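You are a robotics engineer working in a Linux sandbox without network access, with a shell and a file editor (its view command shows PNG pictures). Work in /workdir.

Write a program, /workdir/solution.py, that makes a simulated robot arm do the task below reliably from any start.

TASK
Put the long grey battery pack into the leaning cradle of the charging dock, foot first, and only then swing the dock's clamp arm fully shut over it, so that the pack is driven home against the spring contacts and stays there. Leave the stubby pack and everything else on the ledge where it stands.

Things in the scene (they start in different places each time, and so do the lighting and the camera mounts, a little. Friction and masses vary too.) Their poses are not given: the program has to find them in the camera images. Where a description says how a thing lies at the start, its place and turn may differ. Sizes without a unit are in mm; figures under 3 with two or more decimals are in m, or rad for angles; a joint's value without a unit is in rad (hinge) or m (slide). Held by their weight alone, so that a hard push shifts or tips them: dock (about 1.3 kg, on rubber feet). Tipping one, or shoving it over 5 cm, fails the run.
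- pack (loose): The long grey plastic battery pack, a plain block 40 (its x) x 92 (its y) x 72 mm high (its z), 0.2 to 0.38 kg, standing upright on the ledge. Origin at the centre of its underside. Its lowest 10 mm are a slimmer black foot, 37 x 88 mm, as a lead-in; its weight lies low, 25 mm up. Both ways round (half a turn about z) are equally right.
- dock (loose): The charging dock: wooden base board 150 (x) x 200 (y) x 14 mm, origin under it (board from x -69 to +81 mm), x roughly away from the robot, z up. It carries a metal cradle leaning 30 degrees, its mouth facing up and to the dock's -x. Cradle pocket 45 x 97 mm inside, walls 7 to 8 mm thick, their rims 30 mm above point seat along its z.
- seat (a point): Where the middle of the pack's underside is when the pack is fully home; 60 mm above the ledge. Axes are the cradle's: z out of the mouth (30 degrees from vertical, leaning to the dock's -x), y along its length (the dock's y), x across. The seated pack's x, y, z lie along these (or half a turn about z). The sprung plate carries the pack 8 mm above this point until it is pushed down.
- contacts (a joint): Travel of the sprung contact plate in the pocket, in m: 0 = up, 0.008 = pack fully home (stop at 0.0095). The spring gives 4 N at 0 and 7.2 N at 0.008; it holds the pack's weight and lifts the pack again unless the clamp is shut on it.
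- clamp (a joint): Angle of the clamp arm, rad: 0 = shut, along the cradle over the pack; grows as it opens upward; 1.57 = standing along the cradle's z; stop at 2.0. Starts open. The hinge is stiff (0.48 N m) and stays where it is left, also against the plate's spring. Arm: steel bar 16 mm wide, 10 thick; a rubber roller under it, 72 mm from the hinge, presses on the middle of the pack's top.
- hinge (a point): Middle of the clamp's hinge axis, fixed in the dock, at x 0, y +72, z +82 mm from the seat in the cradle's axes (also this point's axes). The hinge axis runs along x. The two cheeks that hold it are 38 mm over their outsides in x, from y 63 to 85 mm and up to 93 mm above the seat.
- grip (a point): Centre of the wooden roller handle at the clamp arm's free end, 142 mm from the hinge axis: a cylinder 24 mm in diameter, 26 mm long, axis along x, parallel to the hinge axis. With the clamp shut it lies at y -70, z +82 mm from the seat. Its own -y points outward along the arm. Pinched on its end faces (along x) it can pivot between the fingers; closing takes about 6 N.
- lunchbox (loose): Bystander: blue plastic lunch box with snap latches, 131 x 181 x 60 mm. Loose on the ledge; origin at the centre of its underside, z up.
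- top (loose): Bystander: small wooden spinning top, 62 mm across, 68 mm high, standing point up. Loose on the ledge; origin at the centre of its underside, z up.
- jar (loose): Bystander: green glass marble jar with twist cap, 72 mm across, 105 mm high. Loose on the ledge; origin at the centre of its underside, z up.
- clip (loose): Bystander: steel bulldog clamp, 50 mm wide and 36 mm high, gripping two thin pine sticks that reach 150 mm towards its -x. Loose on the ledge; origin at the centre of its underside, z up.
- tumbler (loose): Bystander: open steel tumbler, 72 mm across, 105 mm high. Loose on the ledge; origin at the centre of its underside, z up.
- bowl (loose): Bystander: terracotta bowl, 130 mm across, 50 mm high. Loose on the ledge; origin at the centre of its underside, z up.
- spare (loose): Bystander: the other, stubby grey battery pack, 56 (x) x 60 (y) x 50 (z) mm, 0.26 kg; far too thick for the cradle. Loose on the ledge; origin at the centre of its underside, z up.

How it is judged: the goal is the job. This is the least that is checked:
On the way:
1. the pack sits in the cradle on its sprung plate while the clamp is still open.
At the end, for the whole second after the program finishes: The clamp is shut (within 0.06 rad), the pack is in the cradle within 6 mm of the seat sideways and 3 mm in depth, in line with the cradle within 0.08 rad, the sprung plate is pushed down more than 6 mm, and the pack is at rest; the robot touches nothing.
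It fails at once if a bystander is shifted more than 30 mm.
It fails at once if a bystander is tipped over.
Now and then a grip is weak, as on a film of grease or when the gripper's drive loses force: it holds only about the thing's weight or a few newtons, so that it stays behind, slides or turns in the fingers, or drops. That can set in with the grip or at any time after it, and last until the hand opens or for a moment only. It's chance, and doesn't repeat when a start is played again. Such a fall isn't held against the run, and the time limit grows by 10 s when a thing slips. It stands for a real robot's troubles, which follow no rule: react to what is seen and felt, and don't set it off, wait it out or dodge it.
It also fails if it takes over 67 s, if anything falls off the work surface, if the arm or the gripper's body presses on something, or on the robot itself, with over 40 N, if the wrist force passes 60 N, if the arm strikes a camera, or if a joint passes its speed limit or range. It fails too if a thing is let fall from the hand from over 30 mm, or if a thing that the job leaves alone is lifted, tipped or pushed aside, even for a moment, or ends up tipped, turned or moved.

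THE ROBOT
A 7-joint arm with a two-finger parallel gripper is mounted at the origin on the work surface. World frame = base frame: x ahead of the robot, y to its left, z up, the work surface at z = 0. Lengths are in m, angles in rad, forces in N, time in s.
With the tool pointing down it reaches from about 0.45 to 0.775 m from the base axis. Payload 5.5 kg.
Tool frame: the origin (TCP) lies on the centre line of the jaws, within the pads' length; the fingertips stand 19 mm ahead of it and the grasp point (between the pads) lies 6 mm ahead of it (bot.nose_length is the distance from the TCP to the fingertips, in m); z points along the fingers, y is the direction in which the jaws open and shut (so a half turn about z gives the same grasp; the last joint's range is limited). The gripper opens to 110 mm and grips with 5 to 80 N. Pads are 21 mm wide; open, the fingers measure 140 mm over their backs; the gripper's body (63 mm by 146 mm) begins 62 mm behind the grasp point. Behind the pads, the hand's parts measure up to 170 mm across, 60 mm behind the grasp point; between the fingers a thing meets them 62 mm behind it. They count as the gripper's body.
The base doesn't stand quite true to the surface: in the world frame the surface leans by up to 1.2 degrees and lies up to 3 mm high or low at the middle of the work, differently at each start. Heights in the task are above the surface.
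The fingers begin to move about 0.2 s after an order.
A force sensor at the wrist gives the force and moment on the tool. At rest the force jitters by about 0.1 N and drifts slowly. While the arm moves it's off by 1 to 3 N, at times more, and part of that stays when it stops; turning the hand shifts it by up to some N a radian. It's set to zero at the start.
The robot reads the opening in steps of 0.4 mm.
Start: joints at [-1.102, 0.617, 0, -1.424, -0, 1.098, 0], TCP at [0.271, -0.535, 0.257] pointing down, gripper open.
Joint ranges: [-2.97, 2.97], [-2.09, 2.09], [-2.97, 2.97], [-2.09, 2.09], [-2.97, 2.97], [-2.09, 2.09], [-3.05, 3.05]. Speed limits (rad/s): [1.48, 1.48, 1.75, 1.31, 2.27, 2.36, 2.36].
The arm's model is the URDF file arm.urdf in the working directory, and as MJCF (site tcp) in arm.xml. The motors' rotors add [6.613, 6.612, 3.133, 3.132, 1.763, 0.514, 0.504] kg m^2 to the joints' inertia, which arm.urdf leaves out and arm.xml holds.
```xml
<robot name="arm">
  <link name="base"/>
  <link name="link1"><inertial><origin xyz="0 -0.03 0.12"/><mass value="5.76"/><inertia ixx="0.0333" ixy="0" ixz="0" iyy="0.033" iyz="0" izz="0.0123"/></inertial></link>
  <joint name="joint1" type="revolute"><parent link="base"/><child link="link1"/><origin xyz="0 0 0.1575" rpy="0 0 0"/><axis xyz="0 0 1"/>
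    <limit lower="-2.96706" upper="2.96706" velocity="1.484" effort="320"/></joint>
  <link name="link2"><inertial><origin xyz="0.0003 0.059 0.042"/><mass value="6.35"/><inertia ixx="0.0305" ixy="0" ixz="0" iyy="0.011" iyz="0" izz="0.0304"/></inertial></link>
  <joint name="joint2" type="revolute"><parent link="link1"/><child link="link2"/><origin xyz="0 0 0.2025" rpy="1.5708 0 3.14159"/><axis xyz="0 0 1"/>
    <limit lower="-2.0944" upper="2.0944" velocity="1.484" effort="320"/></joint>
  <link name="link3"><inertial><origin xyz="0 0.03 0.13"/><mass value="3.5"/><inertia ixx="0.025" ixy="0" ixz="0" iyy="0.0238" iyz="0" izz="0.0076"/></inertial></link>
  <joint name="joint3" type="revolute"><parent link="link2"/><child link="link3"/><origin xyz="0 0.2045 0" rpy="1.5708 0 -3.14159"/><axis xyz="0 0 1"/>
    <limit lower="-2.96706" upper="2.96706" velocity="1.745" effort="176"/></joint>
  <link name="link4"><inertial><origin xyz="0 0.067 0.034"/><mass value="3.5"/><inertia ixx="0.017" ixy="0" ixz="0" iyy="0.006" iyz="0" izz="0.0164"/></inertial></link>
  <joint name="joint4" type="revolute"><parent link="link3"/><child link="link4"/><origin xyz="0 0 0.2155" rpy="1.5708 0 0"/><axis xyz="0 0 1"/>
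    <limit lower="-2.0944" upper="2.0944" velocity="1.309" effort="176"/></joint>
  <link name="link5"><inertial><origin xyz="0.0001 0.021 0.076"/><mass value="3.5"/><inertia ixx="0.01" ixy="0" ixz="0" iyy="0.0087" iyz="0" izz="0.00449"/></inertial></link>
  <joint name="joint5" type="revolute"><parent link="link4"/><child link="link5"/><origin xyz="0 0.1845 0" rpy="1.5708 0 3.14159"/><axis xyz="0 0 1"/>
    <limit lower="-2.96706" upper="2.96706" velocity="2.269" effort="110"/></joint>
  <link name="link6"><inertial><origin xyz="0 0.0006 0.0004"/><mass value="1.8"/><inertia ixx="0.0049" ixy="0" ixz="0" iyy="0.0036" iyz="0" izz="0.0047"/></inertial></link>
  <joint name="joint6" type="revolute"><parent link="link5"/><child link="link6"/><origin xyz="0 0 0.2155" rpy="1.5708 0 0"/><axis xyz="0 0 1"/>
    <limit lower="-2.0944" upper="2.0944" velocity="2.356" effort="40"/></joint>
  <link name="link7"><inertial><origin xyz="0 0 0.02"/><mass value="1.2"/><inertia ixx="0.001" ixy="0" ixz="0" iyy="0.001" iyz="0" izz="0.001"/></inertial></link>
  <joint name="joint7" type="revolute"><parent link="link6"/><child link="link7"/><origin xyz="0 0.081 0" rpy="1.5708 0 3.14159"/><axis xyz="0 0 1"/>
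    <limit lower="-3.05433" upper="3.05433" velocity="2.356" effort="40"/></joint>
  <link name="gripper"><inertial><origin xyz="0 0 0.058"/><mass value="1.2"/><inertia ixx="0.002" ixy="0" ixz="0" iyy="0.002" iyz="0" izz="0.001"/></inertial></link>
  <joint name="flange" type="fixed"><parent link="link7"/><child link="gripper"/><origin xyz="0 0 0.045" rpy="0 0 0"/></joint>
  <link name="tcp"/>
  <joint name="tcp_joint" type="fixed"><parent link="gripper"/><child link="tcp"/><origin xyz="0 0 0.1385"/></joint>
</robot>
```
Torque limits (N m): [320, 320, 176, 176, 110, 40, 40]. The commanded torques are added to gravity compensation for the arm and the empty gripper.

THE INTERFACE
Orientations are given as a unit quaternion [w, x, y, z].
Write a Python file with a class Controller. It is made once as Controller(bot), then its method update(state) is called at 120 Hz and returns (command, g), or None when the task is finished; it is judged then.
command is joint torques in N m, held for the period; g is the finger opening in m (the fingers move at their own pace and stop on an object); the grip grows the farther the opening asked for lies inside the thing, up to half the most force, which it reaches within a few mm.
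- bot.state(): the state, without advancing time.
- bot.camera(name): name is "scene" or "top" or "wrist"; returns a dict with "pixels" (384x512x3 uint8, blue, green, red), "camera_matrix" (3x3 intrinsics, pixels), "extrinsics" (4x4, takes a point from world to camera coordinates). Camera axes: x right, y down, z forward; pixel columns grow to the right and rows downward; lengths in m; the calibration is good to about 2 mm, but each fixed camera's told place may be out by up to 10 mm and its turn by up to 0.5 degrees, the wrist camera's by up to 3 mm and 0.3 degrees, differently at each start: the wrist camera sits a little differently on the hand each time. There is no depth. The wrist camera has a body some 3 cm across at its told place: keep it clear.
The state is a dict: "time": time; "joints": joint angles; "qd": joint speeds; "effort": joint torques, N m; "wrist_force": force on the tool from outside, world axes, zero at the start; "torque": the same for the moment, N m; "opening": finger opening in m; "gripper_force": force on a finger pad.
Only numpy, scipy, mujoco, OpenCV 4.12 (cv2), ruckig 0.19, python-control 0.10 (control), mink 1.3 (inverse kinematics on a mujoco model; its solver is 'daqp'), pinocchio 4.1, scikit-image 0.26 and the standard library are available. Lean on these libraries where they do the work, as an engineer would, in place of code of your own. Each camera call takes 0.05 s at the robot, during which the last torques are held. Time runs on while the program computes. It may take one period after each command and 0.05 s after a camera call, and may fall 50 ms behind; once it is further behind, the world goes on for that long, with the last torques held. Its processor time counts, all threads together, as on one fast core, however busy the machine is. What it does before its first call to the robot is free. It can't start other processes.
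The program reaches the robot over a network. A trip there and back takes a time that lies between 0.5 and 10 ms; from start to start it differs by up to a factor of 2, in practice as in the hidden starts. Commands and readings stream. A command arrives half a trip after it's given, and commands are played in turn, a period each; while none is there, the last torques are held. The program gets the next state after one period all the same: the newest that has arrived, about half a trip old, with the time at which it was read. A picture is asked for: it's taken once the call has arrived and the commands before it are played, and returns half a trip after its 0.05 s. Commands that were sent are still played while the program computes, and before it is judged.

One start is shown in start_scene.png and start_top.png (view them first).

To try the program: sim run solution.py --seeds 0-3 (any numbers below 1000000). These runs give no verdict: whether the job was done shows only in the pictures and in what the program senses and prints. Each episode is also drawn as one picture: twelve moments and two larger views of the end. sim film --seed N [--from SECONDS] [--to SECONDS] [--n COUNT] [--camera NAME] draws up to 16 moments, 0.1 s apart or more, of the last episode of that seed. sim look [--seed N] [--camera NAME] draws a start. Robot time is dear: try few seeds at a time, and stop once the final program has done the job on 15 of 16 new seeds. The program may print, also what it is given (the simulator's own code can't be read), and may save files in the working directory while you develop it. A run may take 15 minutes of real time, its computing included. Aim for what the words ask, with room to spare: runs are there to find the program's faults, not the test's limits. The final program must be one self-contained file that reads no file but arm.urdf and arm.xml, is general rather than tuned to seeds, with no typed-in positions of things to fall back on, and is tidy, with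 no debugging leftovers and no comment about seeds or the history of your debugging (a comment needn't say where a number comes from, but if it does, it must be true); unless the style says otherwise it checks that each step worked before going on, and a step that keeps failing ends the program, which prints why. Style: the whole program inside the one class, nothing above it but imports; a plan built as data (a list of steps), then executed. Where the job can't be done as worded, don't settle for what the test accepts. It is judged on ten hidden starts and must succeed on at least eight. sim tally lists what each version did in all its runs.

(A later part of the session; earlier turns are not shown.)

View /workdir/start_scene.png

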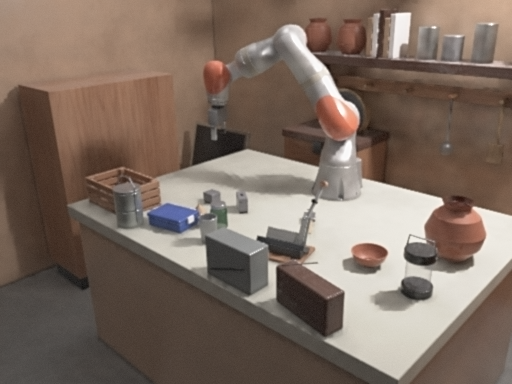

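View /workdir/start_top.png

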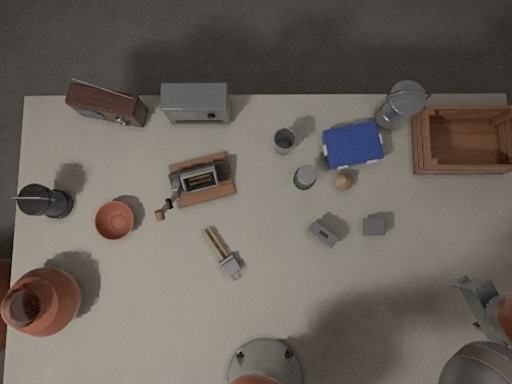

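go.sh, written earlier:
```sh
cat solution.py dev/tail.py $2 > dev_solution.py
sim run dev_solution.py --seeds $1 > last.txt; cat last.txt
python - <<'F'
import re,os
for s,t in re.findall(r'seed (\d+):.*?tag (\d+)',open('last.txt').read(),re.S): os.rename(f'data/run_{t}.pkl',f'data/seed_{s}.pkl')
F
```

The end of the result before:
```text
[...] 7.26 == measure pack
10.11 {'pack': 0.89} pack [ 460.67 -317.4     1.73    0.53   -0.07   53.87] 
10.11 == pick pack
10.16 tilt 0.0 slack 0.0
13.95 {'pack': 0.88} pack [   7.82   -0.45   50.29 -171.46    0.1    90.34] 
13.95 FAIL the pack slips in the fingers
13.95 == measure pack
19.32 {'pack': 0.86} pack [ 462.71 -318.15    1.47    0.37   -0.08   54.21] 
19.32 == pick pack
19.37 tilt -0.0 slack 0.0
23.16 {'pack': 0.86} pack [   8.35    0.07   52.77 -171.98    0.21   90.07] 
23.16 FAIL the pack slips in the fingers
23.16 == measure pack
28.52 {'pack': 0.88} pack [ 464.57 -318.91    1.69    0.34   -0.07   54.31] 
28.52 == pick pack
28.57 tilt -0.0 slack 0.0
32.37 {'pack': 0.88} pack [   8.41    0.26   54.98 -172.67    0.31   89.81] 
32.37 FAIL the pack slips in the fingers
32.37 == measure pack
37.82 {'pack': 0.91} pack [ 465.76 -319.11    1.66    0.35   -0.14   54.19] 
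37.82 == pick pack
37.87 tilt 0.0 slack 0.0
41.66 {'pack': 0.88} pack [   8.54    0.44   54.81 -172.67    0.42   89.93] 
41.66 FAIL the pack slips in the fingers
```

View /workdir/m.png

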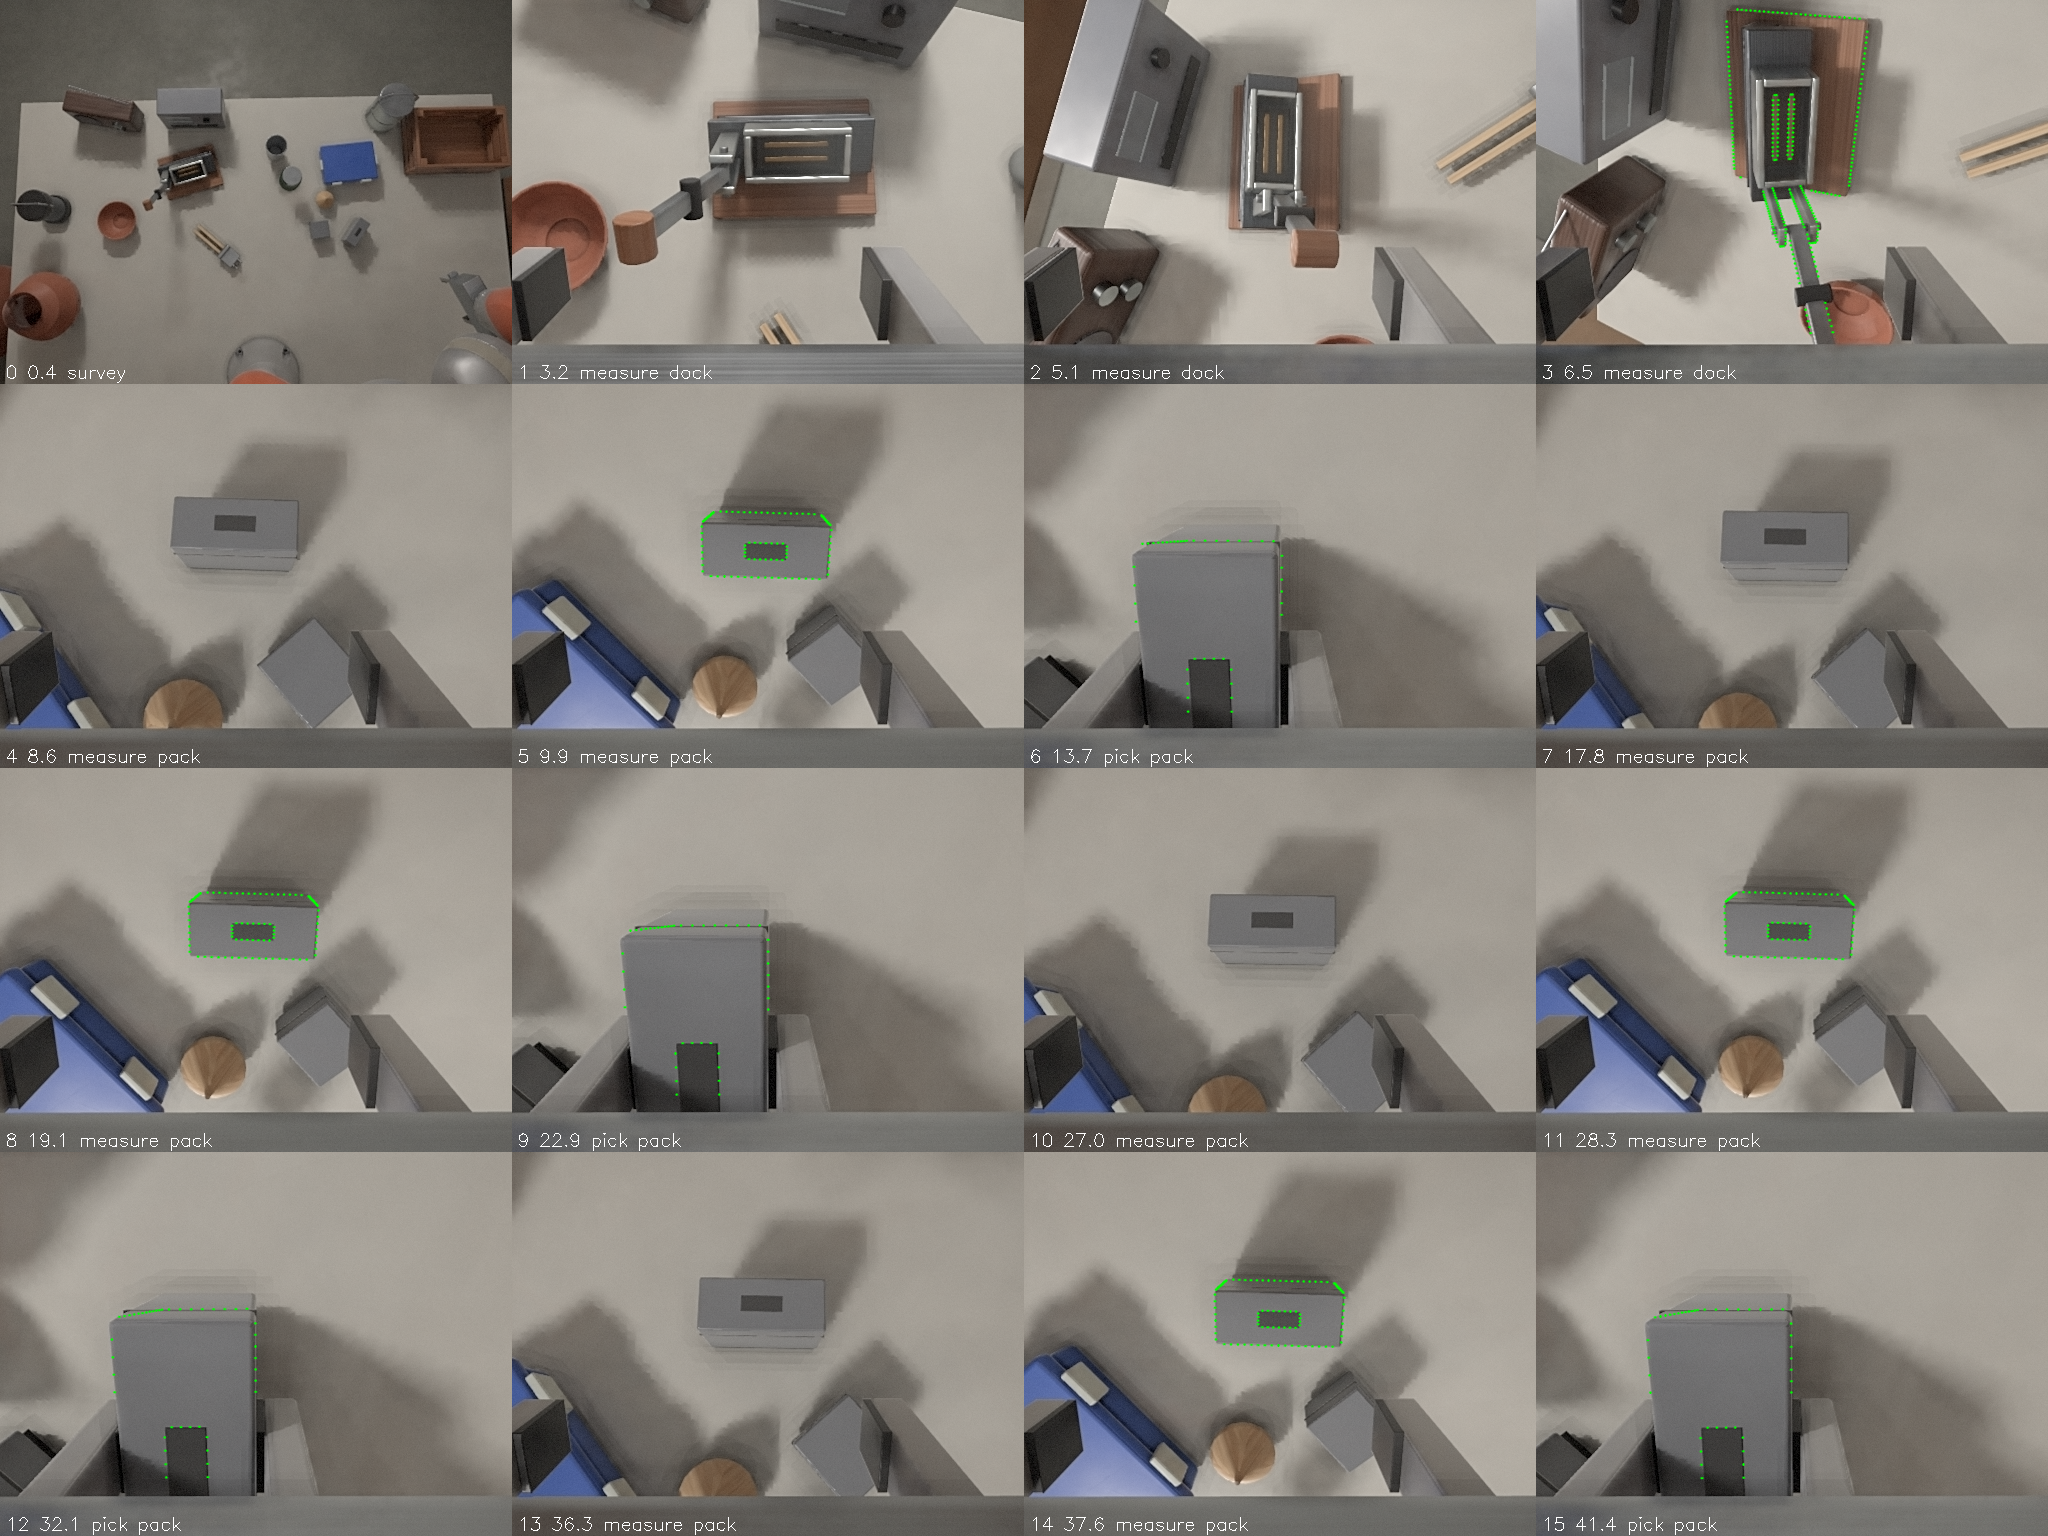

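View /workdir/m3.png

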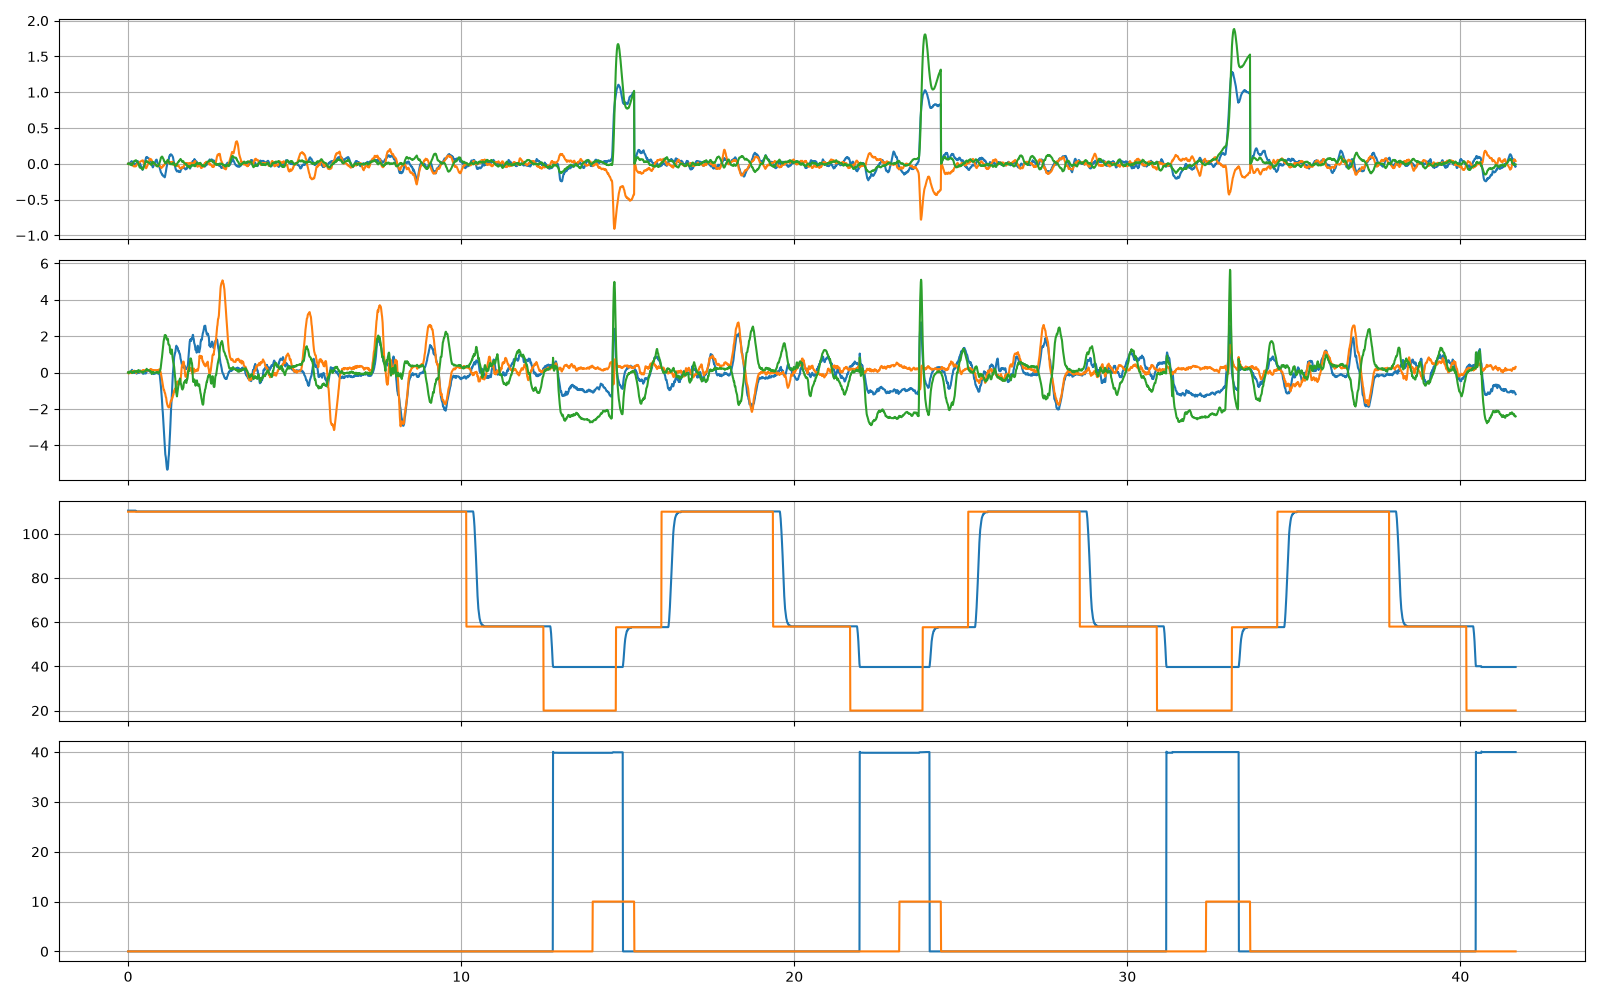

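```bash
cd /workdir; cp data/seed_1.pkl data/seed_1a.pkl; cat > dev/t3.py <<'E'
from off import *
S,L,N=load('1a'); c=new(); I=[]
for i in (6,12):
    s=S[i]; c.poses=s['poses']; c.holding=True; v=c._make_view(s['c'],s['shot'],s['tool'],s['op']); print(f6(c.poses['pack']))
    im=draw(c,v,s['shot']['pixels'],['pack'] if i==6 else [],4)
    if i==6:
      for z in (50,55,60,72):
        p=c._project(v,c._apply(c._frame('pack',v),[(0,-.046,z/1e3)]))[0]; cv2.circle(im,tuple((p*4+1.5).astype(int).tolist()),2,(0,0,255),-1)
    I.append(im[480:1400,360:1260])
cv2.imwrite('m.png',grid(I,2))
E
python dev/t3.py
```

View /workdir/m.png

```text
[ -0.01  -0.01  58.98 180.     0.    90.  ]
[ -0.     0.03  58.99 180.     0.    90.  ]
```

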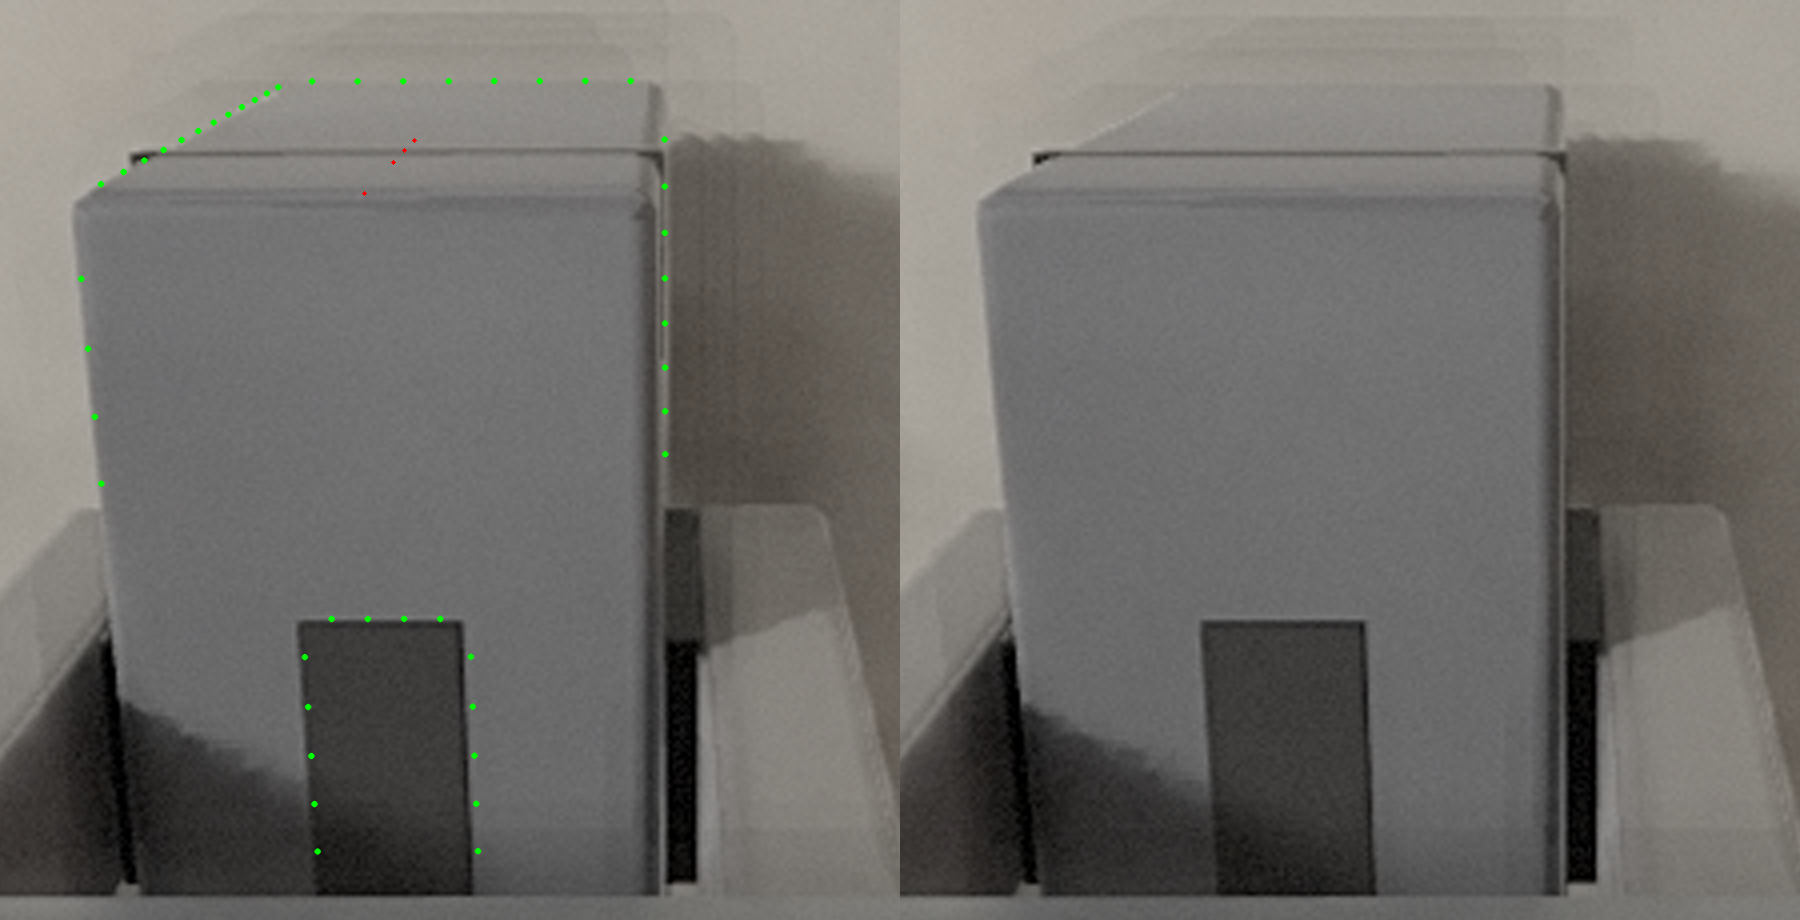

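```bash
cd /workdir; PYTHONPATH=dev python - <<'E'
from ed import F
f=F()
f.rep('''            ((0, 0, 72.2), (6, 15, 0), 0, "xy", "dark"),  # label
        ],
''','''            ((0, 0, 55.5), (20.3, 46.3, 0), 0, "x", "dark"),  # seam
        ],
        "label": [((0, 0, 72.2), (6, 15, 0), 0, "xy", "dark")],
''')
f.rep('''        if body == "pack" and self.holding:
            return view["tool"] @ self.poses["pack"]
''','''        if body in self.PACK:
            return view["tool"] @ self.poses["pack"] if self.holding else self.poses["pack"]
''')
f.rep('''    def __init__''','''    PACK = ["pack", "label"]

    def __init__''')
f.s=f.s.replace('}\n\n    PACK = ','}\n    PACK = ').replace(', ["pack"], free',', self.PACK, free')
f.rep("2 + int(half[axis] / 3))","4 + int(half[axis] / 3))")
f.fn('_check_hold','''
    def _check_hold(self, tolerance):
        """Measures the pack in the hand; fails if it has moved beyond tolerance."""
        before = self.poses["pack"]
        view = yield from self._shoot("wrist")
        free = {"pack": [0.001, 0.002, 0.002, 0.005, 0.003, 0.005]}
        match = yield from self._refine([view], self.PACK, free, (4, 2))
        if match["label"] < 0.85 or match["pack"] < 0.55:
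            yield from self._find_held_pack(view)
            free["pack"][3] = 0.02
            match = yield from self._refine([view], self.PACK, free, (4, 2))
        if match["label"] < 0.7 or match["pack"] < 0.4:
            self.poses["pack"] = before
            raise RuntimeError("the pack is not in its place in the fingers")
        shift = np.linalg.norm((self.poses["pack"] - before)[:3, 3])
        self._require(shift < tolerance, f"the pack has slipped by {1000 * shift:.0f} mm")
''')
f.rep('''    def _find_clamp(''','''    def _find_held_pack(self, view):
        """Searches the ways in which the pack can slide and turn between the pads."""
        top = self._pose((0, 0, self.PACK_SIZE[2]))
        slides = itertools.product([0], np.arange(-0.008, 0.0081, 0.0008), np.arange(-0.003, 0.03, 0.001))
        slid = self.poses["pack"] @ top @ np.array([self._pose(slide) for slide in slides])
        hits = []
        for turn in np.linspace(-0.3, 0.3, 13):
            yield from self._brace()
            poses = slid @ self._pose(turn=(turn, 0, 0)) @ np.linalg.inv(top)
            scores = sum(self._outline_scores(view, body, view["tool"] @ poses) for body in self.PACK)
            hits.append((scores.max() - 3 * abs(turn), poses[scores.argmax()]))
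        self.poses["pack"] = max(hits, key=lambda hit: hit[0])[1]

    def _find_clamp(''')
f.s=f.s.replace("_check_hold(0.012)","_check_hold(0.028)")
f.rep('''        if abs(self.state["opening"] - width) > 0.003:''','''        if abs(self.state["opening"] - width) > 0.003 or self.state["gripper_force"] < 20:''')
f.rep("did not close on the pack","have no firm hold on the pack"); f.rep("the fingers have no firm","the fingers got no firm")
f.save()
E
sed -i "s/'clamp','pack'\]/'clamp','pack','label']/" dev/show.py;  sh dev/go.sh 1; python dev/show.py 1 | tail -n +9
```

View /workdir/m.png

View /workdir/m3.png

```text
seed 1: ran (40.93 s, 2.16 s of it while the program computed)
  peaks (forces smoothed over 0.04 s; joint_speed as a share of its limit): {'wrist_N': 13.63, 'joint_speed': 0.75}
  printed:
    tag 3818769
    Done: the pack is home and the clamp is shut.
seed 1 drawn, picture: /workdir/pics/film_5_1.png
1 run
10.11 {'pack': 0.89, 'label': 1.0} pack [ 460.51 -317.37    1.68    0.63    0.     53.69] 
10.11 == pick pack
10.16 tilt -0.0 slack 0.0
13.84 {'pack': 0.66, 'label': 1.0} pack [ -0.08   0.4   59.06 179.9    0.03  90.  ] 
14.92 == carry pack
16.93 {'pack': 0.72, 'label': 0.83} pack [  -0.23   -0.09   58.32 -179.98   -0.06   90.08] 
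18.64 {'pack': 0.81, 'label': 0.78} pack [  -0.16   -0.37   57.99 -179.82   -0.18   90.15] 
18.64 == insert pack
19.88 {'pack': 0.85, 'label': 0.83} pack [  -0.15   -0.45   58.13 -179.88   -0.29   90.15] 
21.65 {'pack': 0.87, 'label': 0.89} pack [  -0.18   -0.5    58.29 -179.95   -0.39   90.13] 
24.93 == check seating
27.42 {'dock': 1.0} dock [677.54 236.99  -3.28   0.28   0.87  15.62] 
27.47 {'dock': 1.0, 'cradle': 0.55} dock [677.44 237.21  -3.28   0.28   0.87  15.65] 
27.62 {'clamp': 0.91} clamp [   0.      0.      0.   -107.81    0.      0.  ] 
27.77 {'pack': 0.9, 'label': 1.0} pack [674.53 235.85  63.39   0.31 -30.96  15.54] [-0.31 -0.19  7.82  0.01 -1.83  0.05]
27.77 == shut clamp
37.20 == check clamp
39.27 {'dock': 0.94} dock [678.72 231.08  -3.3    0.3    0.86  16.5 ] 
39.33 {'dock': 0.94, 'cradle': 0.53} dock [678.75 231.22  -3.3    0.29   0.87  16.41] 
39.48 {'clamp': 0.95} clamp [ 0.    0.    0.   -1.45  0.    0.  ] 
39.62 {'pack': 0.8, 'label': 0.0} pack [677.33 230.45  57.32   0.56 -29.11  15.79] [-1.86 -0.03  1.76  0.    0.02 -0.39]
```

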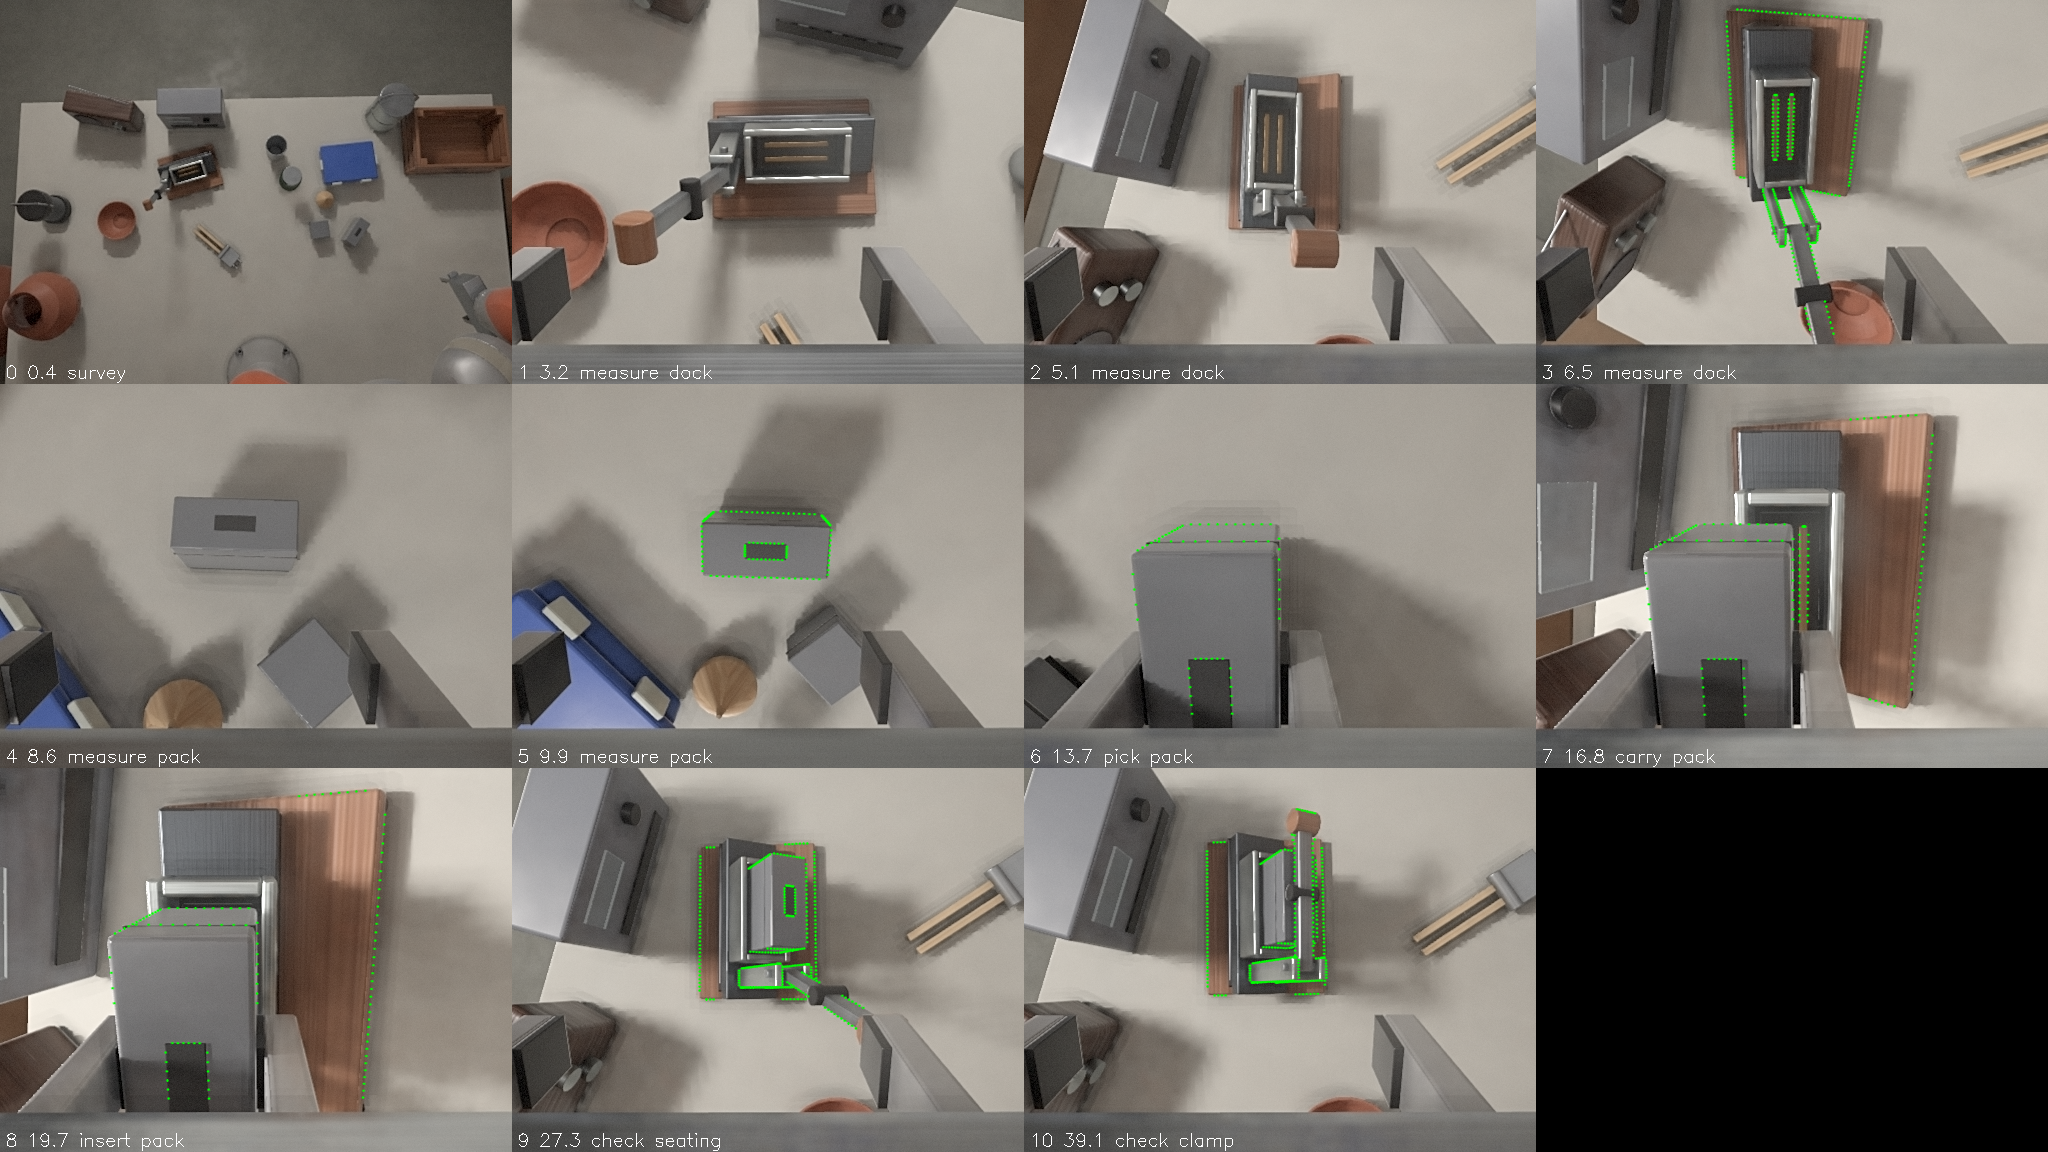

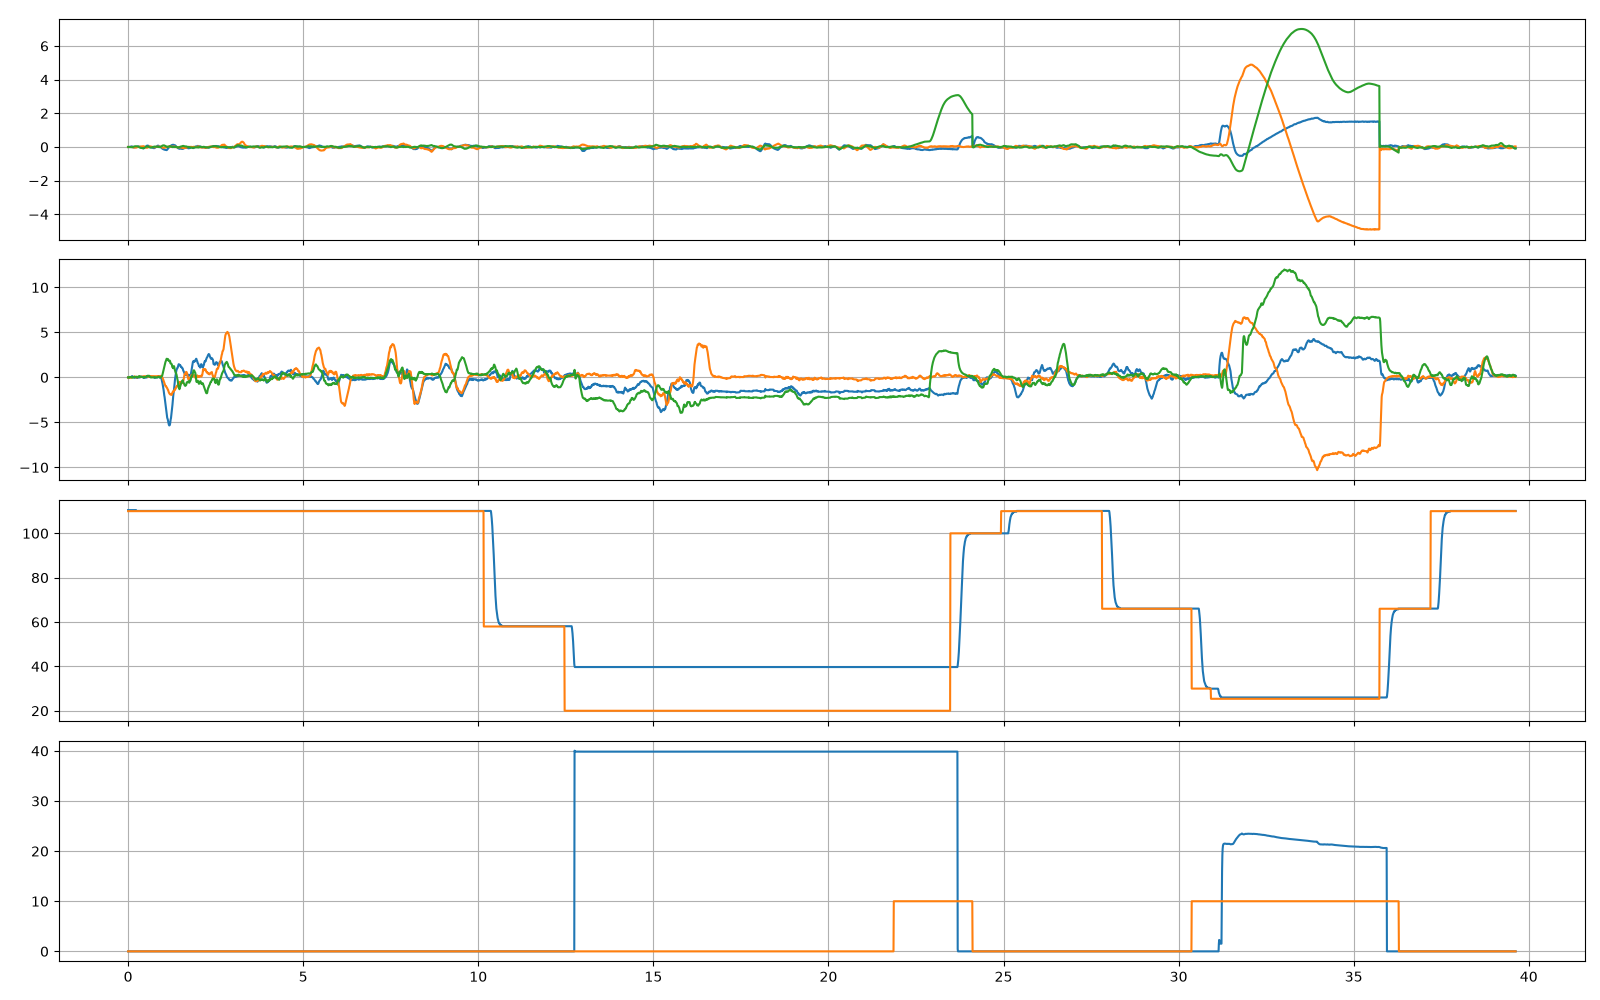

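```bash
cd /workdir; PYTHONPATH=dev python - <<'E'
from ed import F
f=F()
f.rep("[1500, 1500, 1500, 80","[1000, 1000, 1000, 80"); f.rep("PINCH_FORCE = 14.0","PINCH_FORCE = 9.0\n    JAW_STIFFNESS = 40e3")
f.fn('_pinch_handle','''
    def _pinch_handle(self):
        """Pinches lightly, so that the handle can pivot between the pads."""
        yield from self._set_jaws(self.HANDLE_LENGTH + 0.004)
        yield from self._set_jaws(self.HANDLE_LENGTH - self.PINCH_FORCE / self.JAW_STIFFNESS)
        for _ in range(4):
            yield from self._wait(0.1)
            excess = self.state["gripper_force"] - self.PINCH_FORCE
            if abs(excess) < 2:
                break
            yield from self._set_jaws(self.jaws + excess / self.JAW_STIFFNESS)
        self._require(self.state["gripper_force"] > 4, "the fingers got no hold on the handle")
''')
f.rep('''            yield from self._follow(arc[-3:], 0.03, limit=20)
            yield from self._wait(0.3)
''','''            self._require(self.state["gripper_force"] > 2, "the handle slipped out of the fingers")
            self.jaws -= self.PINCH_FORCE / self.JAW_STIFFNESS
            yield from self._follow(arc[-3:], 0.03, limit=9, expect_touch=True)
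            yield from self._wait(0.2)
''')
f.rep("min(start, 0.12), -0.05","min(start, 0.1), -0.13")
f.rep("self.PLATE_HEIGHT - 0.004)","self.PLATE_HEIGHT - 0.005)"); f.rep("shortfall < 0.007","shortfall < 0.009")
f.rep("0.005, 0.003, 0.005]}\n        match = yield from self._refine([view], self.PACK, free, (4, 2))","0.005, 0, 0]}\n        match = yield from self._refine([view], self.PACK, free, (5, 4))")
f.rep("            match = yield from self._refine([view], self.PACK, free, (4, 2))","            match = yield from self._refine([view], self.PACK, free, (5, 4))")
f.rep("np.arange(-0.008, 0.0081, 0.0008), np.arange(-0.003, 0.03, 0.001))","np.linspace(-0.006, 0.006, 13), np.arange(0, 0.03, 0.0012))")
f.rep("np.linspace(-0.3, 0.3, 13):","np.linspace(-0.24, 0.24, 9):")
f.save()
E
sh dev/go.sh 2-5; for s in 3 4 5 2; do echo; python dev/show.py $s | grep -v == | tail -n +5; done
```

View /workdir/m3.png

```text
seed 2: ran (58.01 s, 0.11 s of it while the program computed)
  peaks (forces smoothed over 0.04 s; joint_speed as a share of its limit): {'wrist_N': 20.38, 'joint_speed': 0.75}
  printed:
    tag 3818769
    34.7 s: 'check clamp' failed: the clamp is still open by 0.06 rad; next: 'shut clamp'
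    42.0 s: 'check clamp' failed: the clamp is still open by 0.05 rad; next: 'shut clamp'
    49.4 s: 'check clamp' failed: the clamp is still open by 0.04 rad; next: 'shut clamp'
    Giving up: 'check clamp' failed 4 times: the clamp is still open by 0.05 rad
seed 3: ran (36.59 s, 0.17 s of it while the program computed)
  peaks (forces smoothed over 0.04 s; joint_speed as a share of its limit): {'wrist_N': 22.59, 'joint_speed': 0.75}
  printed:
    tag 3818769
    Done: the pack is home and the clamp is shut.
seed 4: ran (39.82 s, 0.11 s of it while the program computed)
  peaks (forces smoothed over 0.04 s; joint_speed as a share of its limit): {'wrist_N': 10.56, 'joint_speed': 0.72}
  printed:
    tag 3818769
    13.6 s: 'pick pack' failed: the pack has slipped by 13 mm; next: 'measure pack'
    21.9 s: 'pick pack' failed: the pack has slipped by 13 mm; next: 'measure pack'
    30.2 s: 'pick pack' failed: the pack has slipped by 13 mm; next: 'measure pack'
    Giving up: 'pick pack' failed 4 times: the pack has slipped by 13 mm
seed 5: ran (34.52 s, 0.16 s of it while the program computed)
  peaks (forces smoothed over 0.04 s; joint_speed as a share of its limit): {'wrist_N': 24.18, 'joint_speed': 0.75}
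  printed:
    tag 3818769
    Done: the pack is home and the clamp is shut.
seed 2 drawn, picture: /workdir/pics/film_9_2.png
seed 3 drawn, picture: /workdir/pics/film_9_3.png
seed 4 drawn, picture: /workdir/pics/film_9_4.png
seed 5 drawn, picture: /workdir/pics/film_9_5.png
4 run




Traceback (most recent call last):
  File "<stdin>", line 2, in <module>
FileNotFoundError: [Errno 2] No such file or directory: 'data/run_3818769.pkl' -> 'data/seed_3.pkl'
Traceback (most recent call last):
  File "/workdir/dev/show.py", line 2, in <module>
    S,L,N=load(sys.argv[1]); print('\n'.join(N)); c=new(); I=[]
          ~~~~^^^^^^^^^^^^^
  File "/workdir/dev/off.py", line 24, in load
    with open(f'data/seed_{seed}.pkl','rb') as f:
         ~~~~^^^^^^^^^^^^^^^^^^^^^^^^^^^^^^
FileNotFoundError: [Errno 2] No such file or directory: 'data/seed_3.pkl'
Traceback (most recent call last):
  File "/workdir/dev/show.py", line 2, in <module>
    S,L,N=load(sys.argv[1]); print('\n'.join(N)); c=new(); I=[]
          ~~~~^^^^^^^^^^^^^
  File "/workdir/dev/off.py", line 24, in load
    with open(f'data/seed_{seed}.pkl','rb') as f:
         ~~~~^^^^^^^^^^^^^^^^^^^^^^^^^^^^^^
FileNotFoundError: [Errno 2] No such file or directory: 'data/seed_4.pkl'
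Traceback (most recent call last):
  File "/workdir/dev/show.py", line 2, in <module>
    S,L,N=load(sys.argv[1]); print('\n'.join(N)); c=new(); I=[]
          ~~~~^^^^^^^^^^^^^
  File "/workdir/dev/off.py", line 24, in load
    with open(f'data/seed_{seed}.pkl','rb') as f:
         ~~~~^^^^^^^^^^^^^^^^^^^^^^^^^^^^^^
FileNotFoundError: [Errno 2] No such file or directory: 'data/seed_5.pkl'
Traceback (most recent call last):
  File "/workdir/dev/show.py", line 2, in <module>
    S,L,N=load(sys.argv[1]); print('\n'.join(N)); c=new(); I=[]
          ~~~~^^^^^^^^^^^^^
  File "/workdir/dev/off.py", line 26, in load
    s,l,n=pickle.load(f); S+=s; L+=list(l); N+=n
          ~~~~~~~~~~~^^^
_pickle.UnpicklingError: invalid load key, 'E'.
```

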